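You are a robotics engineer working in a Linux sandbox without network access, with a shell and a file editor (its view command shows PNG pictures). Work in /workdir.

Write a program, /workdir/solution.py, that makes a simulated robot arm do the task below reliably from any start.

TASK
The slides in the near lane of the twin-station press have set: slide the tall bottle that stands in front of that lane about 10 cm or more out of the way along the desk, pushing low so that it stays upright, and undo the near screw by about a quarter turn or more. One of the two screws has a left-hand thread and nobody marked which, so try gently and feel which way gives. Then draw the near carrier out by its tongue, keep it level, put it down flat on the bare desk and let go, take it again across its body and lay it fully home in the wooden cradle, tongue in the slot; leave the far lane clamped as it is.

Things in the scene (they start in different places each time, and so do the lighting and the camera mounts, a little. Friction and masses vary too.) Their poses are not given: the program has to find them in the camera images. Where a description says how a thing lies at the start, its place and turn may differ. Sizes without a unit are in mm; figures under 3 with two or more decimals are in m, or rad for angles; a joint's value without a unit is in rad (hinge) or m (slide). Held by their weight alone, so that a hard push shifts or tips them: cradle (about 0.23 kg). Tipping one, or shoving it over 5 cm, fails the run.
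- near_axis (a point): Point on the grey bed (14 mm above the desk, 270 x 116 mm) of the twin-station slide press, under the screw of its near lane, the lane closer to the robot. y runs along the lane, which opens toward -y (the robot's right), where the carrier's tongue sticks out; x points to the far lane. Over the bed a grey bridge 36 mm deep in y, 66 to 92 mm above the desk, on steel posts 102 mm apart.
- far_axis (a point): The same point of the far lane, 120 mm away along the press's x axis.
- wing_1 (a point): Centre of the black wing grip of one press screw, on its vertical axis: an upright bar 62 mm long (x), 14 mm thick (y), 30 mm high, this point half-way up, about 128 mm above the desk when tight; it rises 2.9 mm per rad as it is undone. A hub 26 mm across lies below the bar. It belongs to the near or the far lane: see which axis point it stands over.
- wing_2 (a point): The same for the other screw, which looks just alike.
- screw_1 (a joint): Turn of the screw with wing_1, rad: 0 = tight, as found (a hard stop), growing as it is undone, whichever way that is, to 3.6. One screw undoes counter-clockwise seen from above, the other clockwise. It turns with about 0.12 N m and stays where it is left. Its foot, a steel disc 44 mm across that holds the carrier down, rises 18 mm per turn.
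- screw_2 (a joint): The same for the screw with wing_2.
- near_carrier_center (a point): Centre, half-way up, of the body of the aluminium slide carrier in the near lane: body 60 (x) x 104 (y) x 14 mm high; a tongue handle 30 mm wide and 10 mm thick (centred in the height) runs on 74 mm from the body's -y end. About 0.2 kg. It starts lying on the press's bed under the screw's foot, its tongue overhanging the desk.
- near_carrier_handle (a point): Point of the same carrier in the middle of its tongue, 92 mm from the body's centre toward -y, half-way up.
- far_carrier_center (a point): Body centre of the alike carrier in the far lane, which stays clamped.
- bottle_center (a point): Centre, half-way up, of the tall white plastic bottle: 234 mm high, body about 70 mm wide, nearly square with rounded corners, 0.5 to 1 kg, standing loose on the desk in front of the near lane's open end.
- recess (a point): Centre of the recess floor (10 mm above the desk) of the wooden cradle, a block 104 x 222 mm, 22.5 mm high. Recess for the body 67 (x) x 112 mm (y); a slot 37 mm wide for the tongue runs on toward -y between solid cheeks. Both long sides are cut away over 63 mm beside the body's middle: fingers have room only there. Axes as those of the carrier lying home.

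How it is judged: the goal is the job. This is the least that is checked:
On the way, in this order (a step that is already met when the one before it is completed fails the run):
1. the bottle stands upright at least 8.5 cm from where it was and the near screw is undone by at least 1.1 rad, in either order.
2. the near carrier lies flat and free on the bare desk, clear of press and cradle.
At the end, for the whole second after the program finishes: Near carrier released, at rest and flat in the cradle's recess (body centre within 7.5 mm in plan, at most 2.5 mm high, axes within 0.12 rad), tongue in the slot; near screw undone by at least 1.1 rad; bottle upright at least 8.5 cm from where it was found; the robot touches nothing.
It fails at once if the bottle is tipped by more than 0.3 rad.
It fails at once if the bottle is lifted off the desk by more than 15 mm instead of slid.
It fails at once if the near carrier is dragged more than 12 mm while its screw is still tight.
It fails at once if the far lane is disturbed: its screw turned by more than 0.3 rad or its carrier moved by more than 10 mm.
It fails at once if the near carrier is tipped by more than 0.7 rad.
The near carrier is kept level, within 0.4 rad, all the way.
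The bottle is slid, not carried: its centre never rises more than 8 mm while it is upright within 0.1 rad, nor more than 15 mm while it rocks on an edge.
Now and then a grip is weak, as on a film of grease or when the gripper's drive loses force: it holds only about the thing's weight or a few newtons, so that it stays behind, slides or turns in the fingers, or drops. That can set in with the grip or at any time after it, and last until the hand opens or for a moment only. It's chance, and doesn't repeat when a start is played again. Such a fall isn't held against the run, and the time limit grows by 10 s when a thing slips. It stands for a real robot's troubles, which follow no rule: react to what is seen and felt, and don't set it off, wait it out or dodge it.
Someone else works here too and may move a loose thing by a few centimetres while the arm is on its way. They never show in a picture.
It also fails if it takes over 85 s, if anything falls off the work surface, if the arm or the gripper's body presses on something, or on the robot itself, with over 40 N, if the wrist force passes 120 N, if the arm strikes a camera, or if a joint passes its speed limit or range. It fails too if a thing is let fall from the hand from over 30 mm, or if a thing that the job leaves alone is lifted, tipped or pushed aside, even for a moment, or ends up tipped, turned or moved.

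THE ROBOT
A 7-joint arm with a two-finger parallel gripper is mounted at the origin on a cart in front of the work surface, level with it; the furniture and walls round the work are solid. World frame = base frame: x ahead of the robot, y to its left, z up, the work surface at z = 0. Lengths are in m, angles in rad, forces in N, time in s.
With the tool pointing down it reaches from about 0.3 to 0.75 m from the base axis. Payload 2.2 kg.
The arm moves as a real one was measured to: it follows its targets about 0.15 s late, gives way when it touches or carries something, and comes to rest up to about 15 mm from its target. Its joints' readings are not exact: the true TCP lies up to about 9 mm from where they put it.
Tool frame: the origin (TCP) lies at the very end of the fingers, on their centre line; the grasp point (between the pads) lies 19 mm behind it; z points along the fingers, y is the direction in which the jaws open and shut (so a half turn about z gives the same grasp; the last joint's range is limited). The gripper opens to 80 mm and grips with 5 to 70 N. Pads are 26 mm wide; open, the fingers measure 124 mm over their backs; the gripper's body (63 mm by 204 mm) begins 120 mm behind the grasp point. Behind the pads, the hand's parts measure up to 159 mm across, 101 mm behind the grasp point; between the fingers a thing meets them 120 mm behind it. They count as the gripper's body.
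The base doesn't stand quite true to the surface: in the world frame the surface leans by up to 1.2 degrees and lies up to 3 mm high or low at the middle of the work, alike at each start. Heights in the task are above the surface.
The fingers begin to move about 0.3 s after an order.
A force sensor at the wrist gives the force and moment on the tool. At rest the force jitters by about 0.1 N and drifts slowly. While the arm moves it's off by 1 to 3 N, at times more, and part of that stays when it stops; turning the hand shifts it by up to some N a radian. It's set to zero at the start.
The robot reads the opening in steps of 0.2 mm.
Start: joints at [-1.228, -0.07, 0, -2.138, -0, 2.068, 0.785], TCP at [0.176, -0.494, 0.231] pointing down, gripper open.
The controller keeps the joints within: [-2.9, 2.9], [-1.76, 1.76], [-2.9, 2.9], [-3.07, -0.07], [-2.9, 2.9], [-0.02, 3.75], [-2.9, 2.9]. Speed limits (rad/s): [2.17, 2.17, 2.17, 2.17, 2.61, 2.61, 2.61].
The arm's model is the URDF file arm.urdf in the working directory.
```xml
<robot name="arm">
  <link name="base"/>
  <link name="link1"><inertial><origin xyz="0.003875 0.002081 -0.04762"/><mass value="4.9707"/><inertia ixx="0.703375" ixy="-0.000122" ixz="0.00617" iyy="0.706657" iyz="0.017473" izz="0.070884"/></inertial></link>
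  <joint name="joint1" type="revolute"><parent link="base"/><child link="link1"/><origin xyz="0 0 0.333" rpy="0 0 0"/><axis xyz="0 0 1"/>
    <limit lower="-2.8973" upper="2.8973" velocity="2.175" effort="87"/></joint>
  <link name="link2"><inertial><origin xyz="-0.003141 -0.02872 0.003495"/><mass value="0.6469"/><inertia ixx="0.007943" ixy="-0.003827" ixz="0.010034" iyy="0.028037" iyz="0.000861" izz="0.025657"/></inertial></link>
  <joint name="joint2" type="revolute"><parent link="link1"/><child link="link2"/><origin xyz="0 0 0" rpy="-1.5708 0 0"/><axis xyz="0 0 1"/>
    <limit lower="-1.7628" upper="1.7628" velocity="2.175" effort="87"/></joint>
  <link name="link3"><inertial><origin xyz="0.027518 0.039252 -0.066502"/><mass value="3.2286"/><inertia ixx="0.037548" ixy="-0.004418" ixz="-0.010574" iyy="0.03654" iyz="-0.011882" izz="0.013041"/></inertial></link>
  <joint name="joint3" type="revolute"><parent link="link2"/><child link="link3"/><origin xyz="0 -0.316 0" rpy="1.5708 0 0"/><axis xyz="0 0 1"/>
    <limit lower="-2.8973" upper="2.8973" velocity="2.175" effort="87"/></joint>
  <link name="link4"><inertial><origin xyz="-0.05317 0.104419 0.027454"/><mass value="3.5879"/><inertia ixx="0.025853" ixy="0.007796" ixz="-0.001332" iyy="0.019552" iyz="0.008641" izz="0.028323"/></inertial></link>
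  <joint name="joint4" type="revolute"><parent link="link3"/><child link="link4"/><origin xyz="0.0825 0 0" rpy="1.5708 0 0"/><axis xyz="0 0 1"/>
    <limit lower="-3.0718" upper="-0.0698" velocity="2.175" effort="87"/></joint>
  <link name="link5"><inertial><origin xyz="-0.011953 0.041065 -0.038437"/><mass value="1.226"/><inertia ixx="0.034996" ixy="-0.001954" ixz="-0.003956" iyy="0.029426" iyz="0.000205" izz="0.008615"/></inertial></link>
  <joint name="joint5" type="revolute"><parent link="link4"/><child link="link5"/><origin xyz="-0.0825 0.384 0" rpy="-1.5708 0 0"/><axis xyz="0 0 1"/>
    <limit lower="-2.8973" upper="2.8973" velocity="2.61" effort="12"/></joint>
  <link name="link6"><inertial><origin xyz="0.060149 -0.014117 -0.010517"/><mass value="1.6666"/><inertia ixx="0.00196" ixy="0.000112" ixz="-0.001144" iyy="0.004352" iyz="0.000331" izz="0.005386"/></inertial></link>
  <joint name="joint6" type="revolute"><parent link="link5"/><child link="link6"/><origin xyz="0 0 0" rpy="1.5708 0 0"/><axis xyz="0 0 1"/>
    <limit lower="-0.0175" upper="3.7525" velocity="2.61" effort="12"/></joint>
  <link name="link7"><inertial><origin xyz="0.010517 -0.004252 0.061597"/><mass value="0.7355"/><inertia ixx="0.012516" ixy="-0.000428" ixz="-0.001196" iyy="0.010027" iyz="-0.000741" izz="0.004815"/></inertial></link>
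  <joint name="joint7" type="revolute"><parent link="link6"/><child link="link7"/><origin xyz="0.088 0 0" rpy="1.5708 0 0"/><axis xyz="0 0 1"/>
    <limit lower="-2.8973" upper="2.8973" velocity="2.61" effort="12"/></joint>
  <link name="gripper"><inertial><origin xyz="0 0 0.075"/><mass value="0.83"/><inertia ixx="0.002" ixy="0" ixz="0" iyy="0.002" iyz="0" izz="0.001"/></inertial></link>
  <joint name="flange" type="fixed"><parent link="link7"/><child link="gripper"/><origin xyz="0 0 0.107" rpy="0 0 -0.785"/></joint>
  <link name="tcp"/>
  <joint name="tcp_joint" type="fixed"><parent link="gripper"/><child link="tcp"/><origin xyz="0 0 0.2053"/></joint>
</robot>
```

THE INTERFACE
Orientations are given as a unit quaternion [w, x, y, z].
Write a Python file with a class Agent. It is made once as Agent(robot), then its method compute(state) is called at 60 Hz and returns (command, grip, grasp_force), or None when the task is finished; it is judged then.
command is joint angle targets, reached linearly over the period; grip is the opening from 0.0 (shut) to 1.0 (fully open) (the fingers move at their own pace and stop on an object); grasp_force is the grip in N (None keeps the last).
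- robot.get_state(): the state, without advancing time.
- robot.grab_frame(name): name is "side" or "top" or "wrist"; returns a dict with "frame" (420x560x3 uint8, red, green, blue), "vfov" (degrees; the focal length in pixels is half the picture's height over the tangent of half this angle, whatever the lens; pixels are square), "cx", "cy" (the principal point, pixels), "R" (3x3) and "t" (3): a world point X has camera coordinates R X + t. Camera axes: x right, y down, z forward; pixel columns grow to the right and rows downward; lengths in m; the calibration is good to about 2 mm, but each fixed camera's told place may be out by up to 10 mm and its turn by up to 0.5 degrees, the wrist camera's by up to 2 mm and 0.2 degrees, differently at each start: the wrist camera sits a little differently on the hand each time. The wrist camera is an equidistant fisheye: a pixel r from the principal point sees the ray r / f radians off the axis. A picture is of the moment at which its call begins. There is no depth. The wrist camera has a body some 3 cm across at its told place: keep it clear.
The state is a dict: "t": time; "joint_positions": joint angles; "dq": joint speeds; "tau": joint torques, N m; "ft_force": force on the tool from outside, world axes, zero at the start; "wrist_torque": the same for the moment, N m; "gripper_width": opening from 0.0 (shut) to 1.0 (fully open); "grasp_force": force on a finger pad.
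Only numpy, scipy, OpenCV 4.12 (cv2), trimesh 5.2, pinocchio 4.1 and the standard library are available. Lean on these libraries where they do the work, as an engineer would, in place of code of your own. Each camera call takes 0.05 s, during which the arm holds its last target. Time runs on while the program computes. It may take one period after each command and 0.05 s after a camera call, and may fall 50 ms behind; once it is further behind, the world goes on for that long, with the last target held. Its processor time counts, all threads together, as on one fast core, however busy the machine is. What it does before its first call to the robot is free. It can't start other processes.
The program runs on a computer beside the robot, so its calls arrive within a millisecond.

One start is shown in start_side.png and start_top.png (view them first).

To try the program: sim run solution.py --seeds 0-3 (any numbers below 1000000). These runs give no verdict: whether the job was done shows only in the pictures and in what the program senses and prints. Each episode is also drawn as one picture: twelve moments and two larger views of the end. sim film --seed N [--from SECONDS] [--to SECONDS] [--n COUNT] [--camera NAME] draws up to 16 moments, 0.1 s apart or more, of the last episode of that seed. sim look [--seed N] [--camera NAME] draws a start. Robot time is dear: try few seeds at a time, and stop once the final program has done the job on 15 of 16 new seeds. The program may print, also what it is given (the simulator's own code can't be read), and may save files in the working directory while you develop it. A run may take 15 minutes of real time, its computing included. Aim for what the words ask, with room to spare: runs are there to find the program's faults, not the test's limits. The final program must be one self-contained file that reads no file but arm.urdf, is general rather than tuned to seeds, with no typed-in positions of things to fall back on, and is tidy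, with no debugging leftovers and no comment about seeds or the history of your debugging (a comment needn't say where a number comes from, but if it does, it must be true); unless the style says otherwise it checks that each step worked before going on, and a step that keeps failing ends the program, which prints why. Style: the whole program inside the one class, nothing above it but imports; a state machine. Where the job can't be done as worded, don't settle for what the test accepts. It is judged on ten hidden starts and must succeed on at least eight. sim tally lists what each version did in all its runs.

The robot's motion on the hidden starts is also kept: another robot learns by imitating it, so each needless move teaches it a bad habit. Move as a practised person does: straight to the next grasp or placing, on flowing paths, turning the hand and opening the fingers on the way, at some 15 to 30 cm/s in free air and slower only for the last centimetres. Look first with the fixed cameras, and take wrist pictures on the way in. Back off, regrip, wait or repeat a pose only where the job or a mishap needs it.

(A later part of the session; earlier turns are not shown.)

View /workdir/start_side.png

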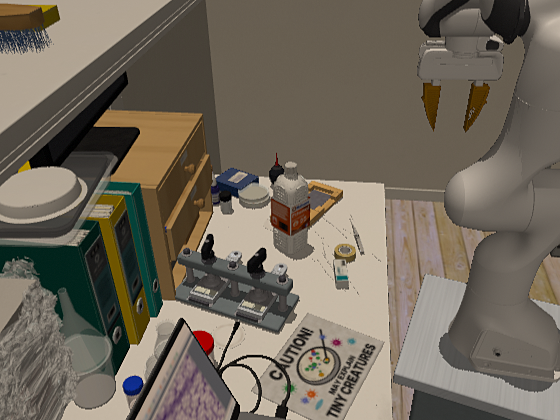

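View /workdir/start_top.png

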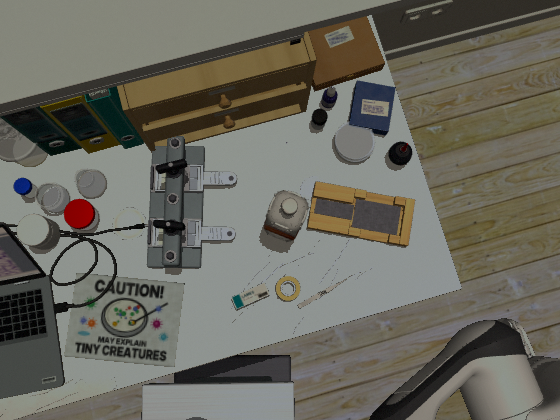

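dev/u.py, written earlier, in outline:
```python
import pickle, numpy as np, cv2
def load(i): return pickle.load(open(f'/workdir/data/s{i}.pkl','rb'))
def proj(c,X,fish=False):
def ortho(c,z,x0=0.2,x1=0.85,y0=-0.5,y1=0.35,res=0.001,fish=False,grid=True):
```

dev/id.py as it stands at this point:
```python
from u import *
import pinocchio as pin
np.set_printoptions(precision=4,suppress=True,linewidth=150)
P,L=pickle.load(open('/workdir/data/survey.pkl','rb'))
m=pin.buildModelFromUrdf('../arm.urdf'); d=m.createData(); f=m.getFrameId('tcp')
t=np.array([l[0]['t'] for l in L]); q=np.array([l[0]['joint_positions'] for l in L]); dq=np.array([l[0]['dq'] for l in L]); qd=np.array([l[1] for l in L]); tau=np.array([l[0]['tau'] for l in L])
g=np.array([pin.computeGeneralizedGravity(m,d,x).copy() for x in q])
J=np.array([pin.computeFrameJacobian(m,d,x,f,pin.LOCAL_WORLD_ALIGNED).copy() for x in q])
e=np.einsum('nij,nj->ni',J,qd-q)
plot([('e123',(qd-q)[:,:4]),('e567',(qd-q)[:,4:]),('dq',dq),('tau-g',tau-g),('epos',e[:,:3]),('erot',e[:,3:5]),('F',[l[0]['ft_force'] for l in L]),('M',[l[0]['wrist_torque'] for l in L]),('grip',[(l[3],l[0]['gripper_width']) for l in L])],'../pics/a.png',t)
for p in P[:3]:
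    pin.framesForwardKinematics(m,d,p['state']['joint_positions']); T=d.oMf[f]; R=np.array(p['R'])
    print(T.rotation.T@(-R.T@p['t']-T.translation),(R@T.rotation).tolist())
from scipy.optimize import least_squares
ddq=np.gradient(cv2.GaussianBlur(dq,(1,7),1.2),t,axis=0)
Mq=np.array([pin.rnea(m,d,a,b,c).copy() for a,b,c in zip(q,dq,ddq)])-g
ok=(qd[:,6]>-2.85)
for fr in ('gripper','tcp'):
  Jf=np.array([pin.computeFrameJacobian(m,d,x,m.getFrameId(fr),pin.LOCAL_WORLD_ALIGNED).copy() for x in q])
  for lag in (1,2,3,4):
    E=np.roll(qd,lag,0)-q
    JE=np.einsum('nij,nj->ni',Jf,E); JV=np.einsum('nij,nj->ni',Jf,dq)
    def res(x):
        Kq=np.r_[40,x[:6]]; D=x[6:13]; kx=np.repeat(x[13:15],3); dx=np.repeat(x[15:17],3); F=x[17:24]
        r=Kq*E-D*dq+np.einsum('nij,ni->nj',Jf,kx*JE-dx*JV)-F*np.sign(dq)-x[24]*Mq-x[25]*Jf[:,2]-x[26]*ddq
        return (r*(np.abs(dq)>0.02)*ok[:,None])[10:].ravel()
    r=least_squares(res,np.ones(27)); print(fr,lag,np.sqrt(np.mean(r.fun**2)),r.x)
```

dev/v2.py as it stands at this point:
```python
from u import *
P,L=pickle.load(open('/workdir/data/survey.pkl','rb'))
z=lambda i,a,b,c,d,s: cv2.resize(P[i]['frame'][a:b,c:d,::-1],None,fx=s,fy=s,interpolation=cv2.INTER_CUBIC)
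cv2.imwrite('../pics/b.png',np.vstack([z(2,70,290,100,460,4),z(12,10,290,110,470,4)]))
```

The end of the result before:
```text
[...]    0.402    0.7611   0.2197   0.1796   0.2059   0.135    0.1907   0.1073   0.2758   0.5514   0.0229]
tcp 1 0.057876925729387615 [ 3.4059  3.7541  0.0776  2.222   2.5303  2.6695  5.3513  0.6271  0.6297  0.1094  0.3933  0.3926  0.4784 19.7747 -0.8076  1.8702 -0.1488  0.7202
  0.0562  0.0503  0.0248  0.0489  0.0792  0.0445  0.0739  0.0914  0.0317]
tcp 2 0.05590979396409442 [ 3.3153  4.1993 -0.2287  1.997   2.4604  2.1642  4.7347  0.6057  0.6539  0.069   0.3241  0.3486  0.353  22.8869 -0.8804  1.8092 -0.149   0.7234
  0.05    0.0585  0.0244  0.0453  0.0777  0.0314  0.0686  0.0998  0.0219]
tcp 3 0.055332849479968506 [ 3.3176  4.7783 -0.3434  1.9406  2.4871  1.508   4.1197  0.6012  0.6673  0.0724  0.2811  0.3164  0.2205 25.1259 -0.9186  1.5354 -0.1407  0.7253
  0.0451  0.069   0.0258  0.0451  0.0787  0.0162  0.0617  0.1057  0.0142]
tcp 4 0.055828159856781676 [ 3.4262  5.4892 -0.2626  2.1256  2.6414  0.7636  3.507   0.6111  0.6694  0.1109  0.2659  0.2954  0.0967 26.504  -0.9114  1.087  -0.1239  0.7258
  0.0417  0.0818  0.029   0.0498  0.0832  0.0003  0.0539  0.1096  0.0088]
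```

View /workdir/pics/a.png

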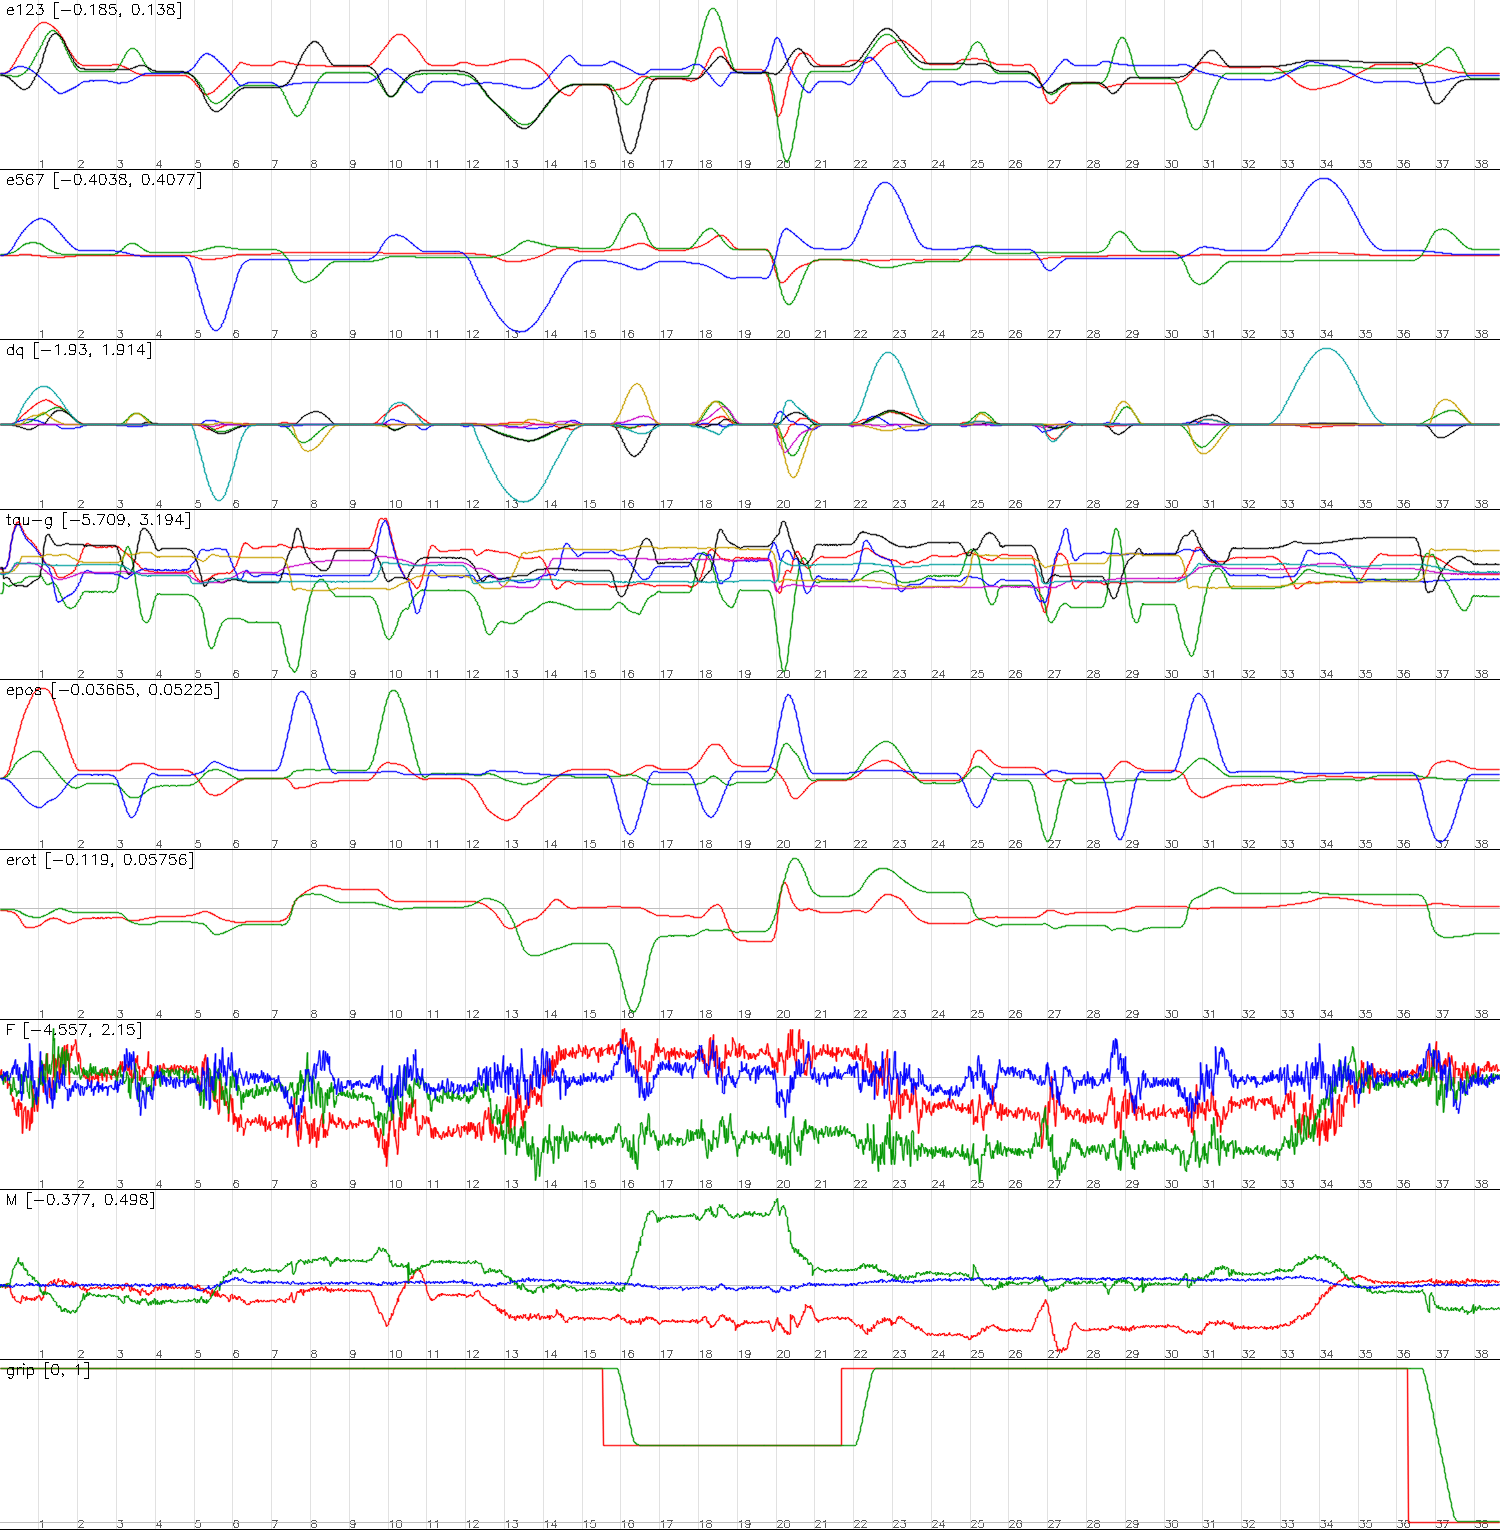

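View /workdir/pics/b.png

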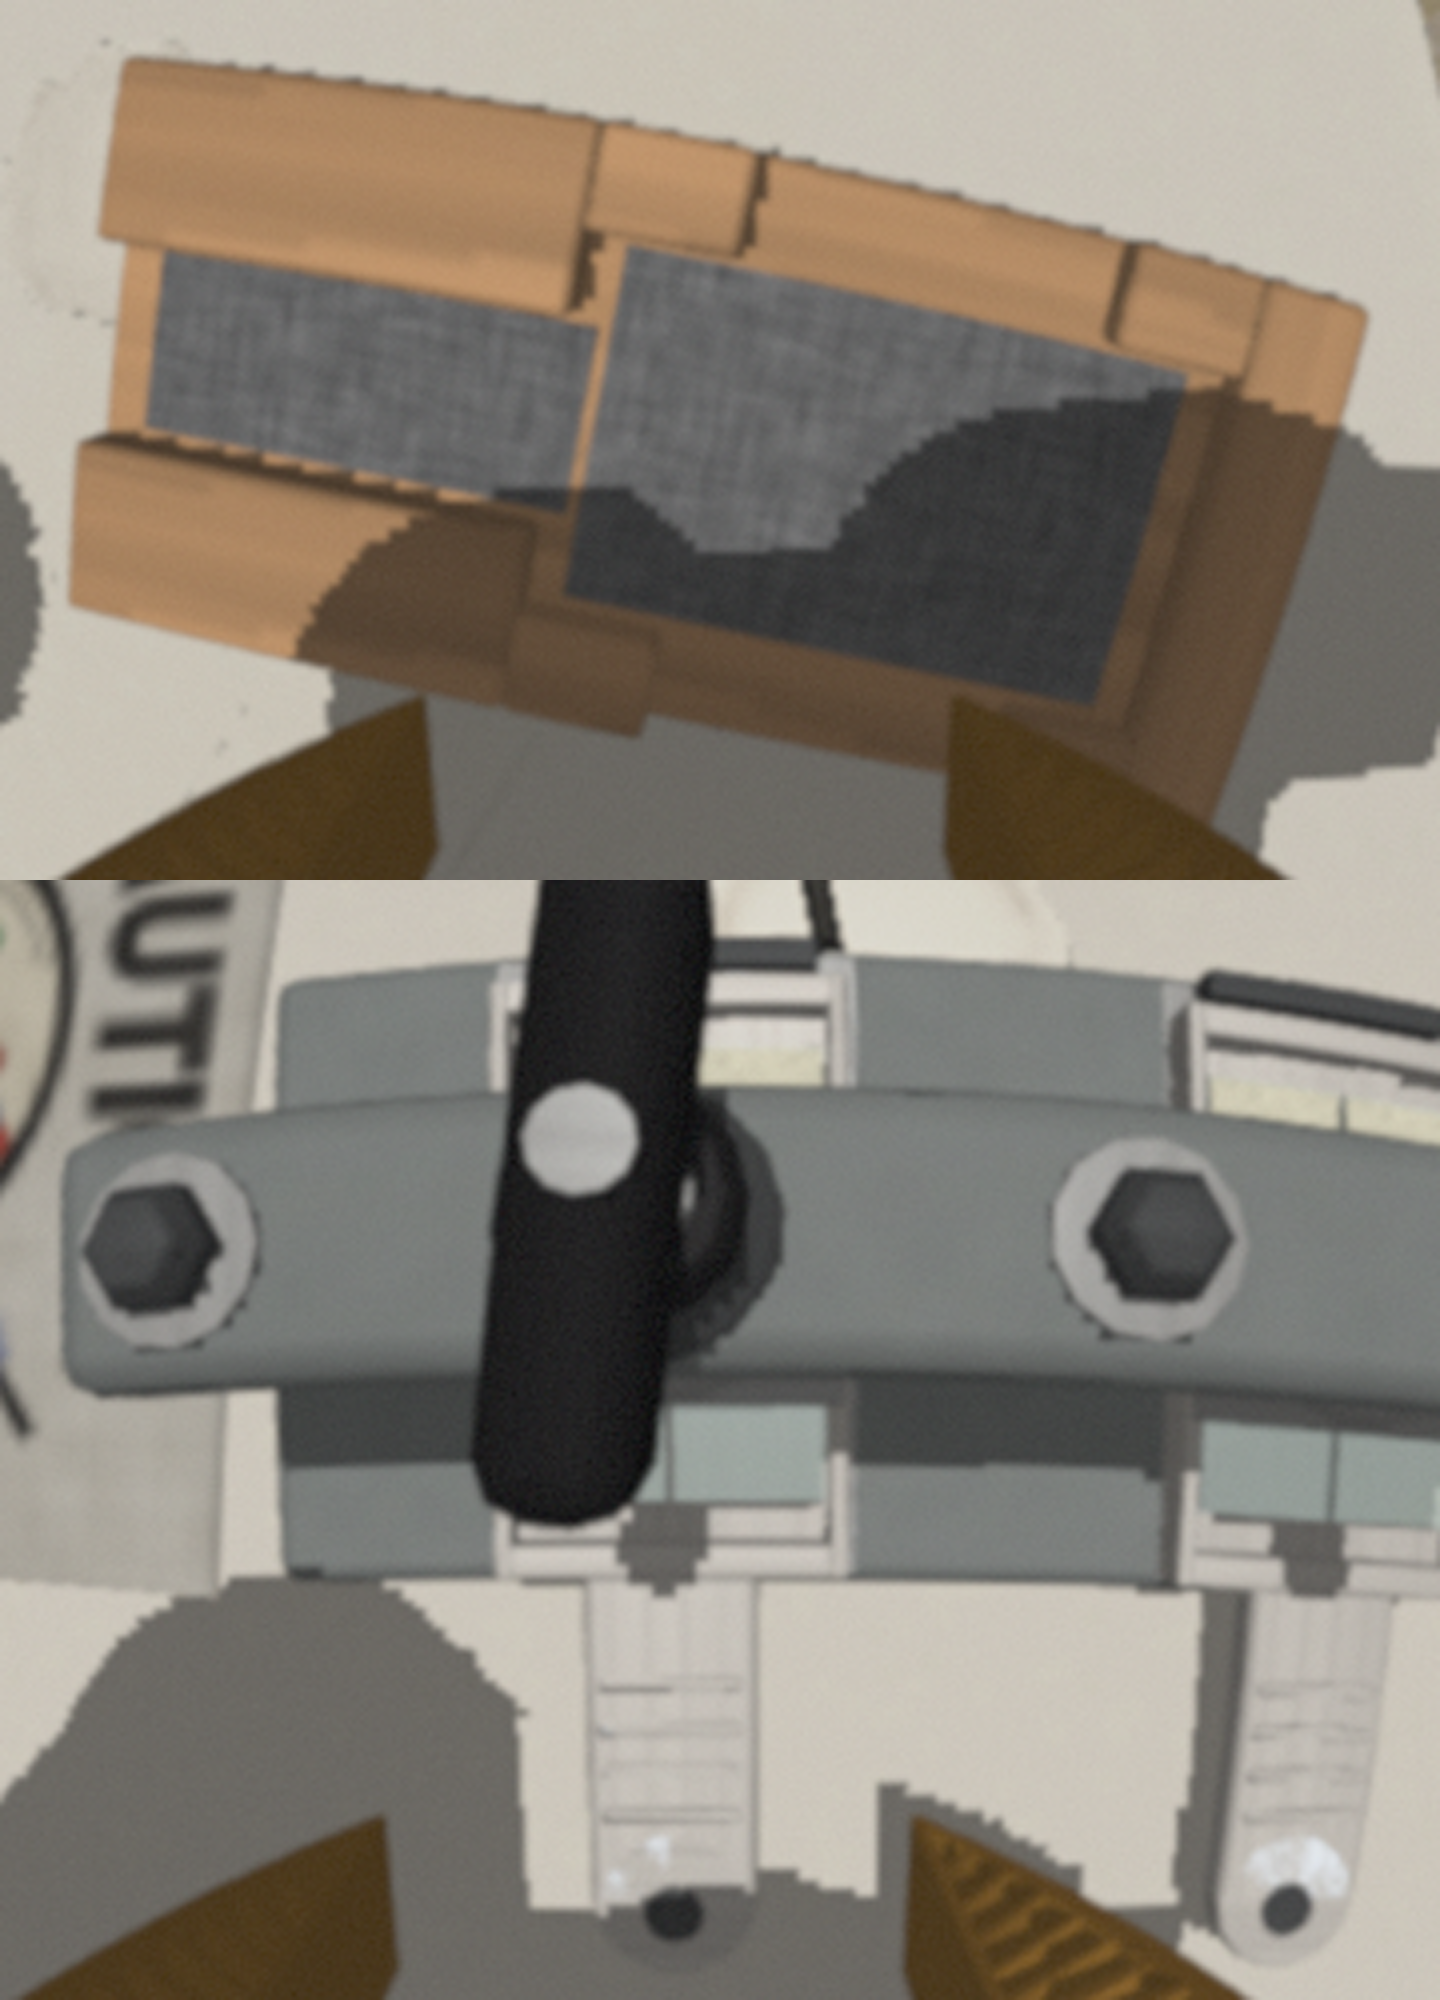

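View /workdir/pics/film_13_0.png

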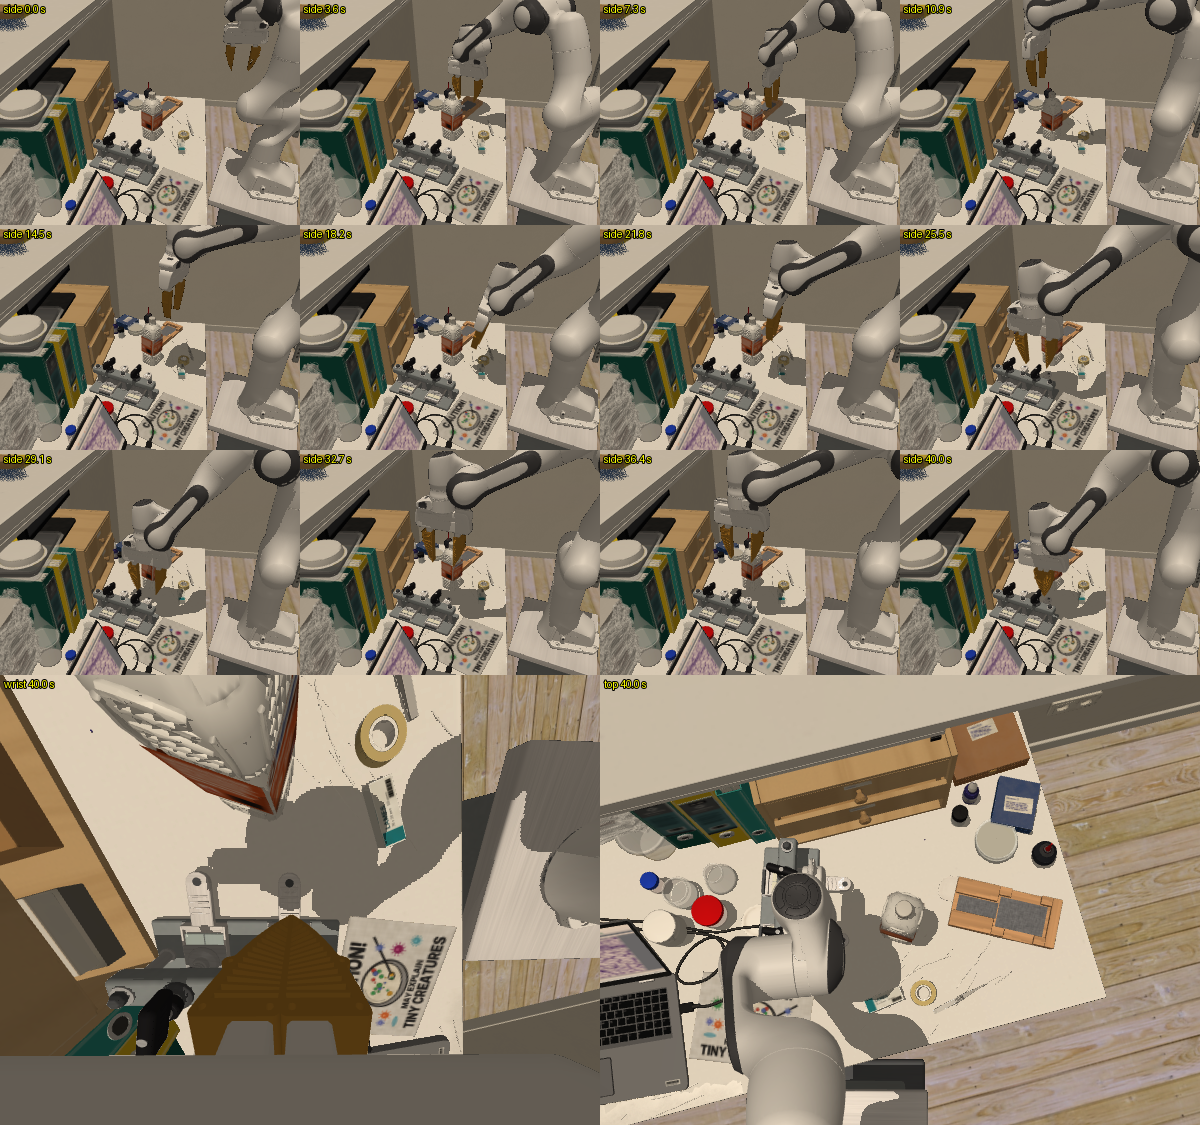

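```bash
cd /workdir/dev; sed -i '/^for fr in/,$d' id.py; cat >> id.py <<'E'
for fr in ('gripper','tcp'):
  Jf=np.array([pin.computeFrameJacobian(m,d,x,m.getFrameId(fr),pin.LOCAL_WORLD_ALIGNED).copy() for x in q])
  for lag in (1,2,3):
    E=np.roll(qd,lag,0)-q
    JE=np.einsum('nij,nj->ni',Jf,E); JV=np.einsum('nij,nj->ni',Jf,dq)
    def res(x):
        Kq=x[:7]; D=x[7:14]; kx=np.repeat(x[14:16],3); dx=np.repeat(x[16:18],3)
        r=Kq*E-D*dq+np.einsum('nij,ni->nj',Jf,kx*JE-dx*JV)-x[18]*Jf[:,2]-(tau-g)
        return (r*ok[:,None])[10:].ravel()
    r=least_squares(res,np.ones(19)); print(fr,lag,np.sqrt(np.mean(r.fun**2)),r.x)
for j in range(7):
    s=np.abs(dq[:,j])>0.02
    A=np.c_[np.sign(dq[s,j]),dq[s,j],ddq[s,j],J[s,2,j],np.ones(s.sum())]; y=(tau-g-Mq)[s,j]
    x=np.linalg.lstsq(A,y,rcond=None)[0]; print(j,x,np.std(A@x-y))
E
python id.py | tail -20
cat > v3.py <<'E'
from u import *
P,L=pickle.load(open('/workdir/data/survey.pkl','rb'))
def o(i,z,*b):
    im=ortho(P[i],z,*b,res=0.00025,fish=True,grid=False); x0,x1,y0,y1=b
    for x in np.arange(x0,x1,0.01):
        for y in np.arange(y0,y1,0.01): cv2.circle(im,(int(round((y1-y)*4000)),int(round((x1-x)*4000))),1,(0,0,255),-1)
    return im
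cv2.imwrite('../pics/a.png',np.vstack([o(1,0.01,.43,.61,-.47,-.18),o(2,0.01,.43,.61,-.47,-.18)]))
cv2.imwrite('../pics/b.png',np.vstack([np.hstack([cv2.resize(load(i*4+j)['side']['frame'][135:305,190:350,::-1],None,fx=2.6,fy=2.6,interpolation=cv2.INTER_CUBIC) for j in range(4)]) for i in range(3)]))
E
python v3.py
```

View /workdir/pics/a.png

View /workdir/pics/b.png

```text
[ 0.0787  0.009  -0.1853] [[-0.0002920583242023208, 0.9999999544013163, 7.680693572558127e-05], [-0.964029797934841, -0.00026113811215521394, -0.2657940565562004], [-0.2657940243791219, -0.0001516715414683106, 0.9640298302439085]]
gripper 1 0.2901088208781803 [ 48.9172  30.8252  32.1558  30.6791  34.233   20.9564   7.409    8.3931   6.145    2.5803   6.499    5.2377   2.6591   1.153  345.3428   9.362
  36.1797   1.8945  -1.0935]
gripper 2 0.2610346644841127 [ 49.2413  31.316   33.8983  31.499   34.6146  21.9351   8.4369   7.794    6.3161   2.9796   6.5492   4.8139   2.5466   1.2196 415.4737  10.8113
  38.2695   2.0167  -0.8708]
gripper 3 0.2344469622652806 [ 49.1392  31.7472  35.685   31.6555  34.877   22.8061   9.2664   7.0915   6.506    3.2944   6.4788   4.3434   2.3731   1.2188 496.1273  12.1971
  39.2717   2.0797  -0.6205]
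tcp 1 0.3452880248032881 [ 52.1413  48.8718  34.5437  33.1997  32.6037  19.9573  13.1607   9.4869   8.2165   2.6351   6.0501   5.1379   2.8078   2.2944 186.894    1.1225
  15.1697   0.1985  -1.3495]
tcp 2 0.33806881175957504 [ 52.3559  53.2996  36.4426  34.387   33.1391  21.4847  15.4134   8.8991   8.4995   2.8226   5.9604   4.8146   2.8109   2.4886 204.1578   0.3726
  13.731    0.0405  -1.269 ]
tcp 3 0.3366009210532825 [ 52.1195  57.8941  38.2415  35.1282  33.5888  22.9843  17.4402   8.2116   8.6603   2.8613   5.74     4.438    2.7471   2.5707 219.8092  -0.541
  11.6494  -0.1216  -1.1966]
0 [ 0.8715 -0.5727  0.0376  0.      0.2659] 0.1628364343240701
1 [ 1.107  -0.5582  0.2258  3.2782  0.1718] 0.20664996853450965
2 [ 0.6876 -0.2111  0.1346  8.7883  0.4014] 0.14767796426822014
3 [ 0.9604 -0.6044  0.0801  3.4318 -0.7447] 0.1997189889090129
4 [ 0.7929 -0.0904  0.0289  3.8383  0.0276] 0.0671646178805384
5 [ 0.9534  0.0812  0.0551  5.8269 -0.3364] 0.11585292924228814
6 [ 0.5094 -0.0577  0.0335  0.      0.0064] 0.02038503976029088
```

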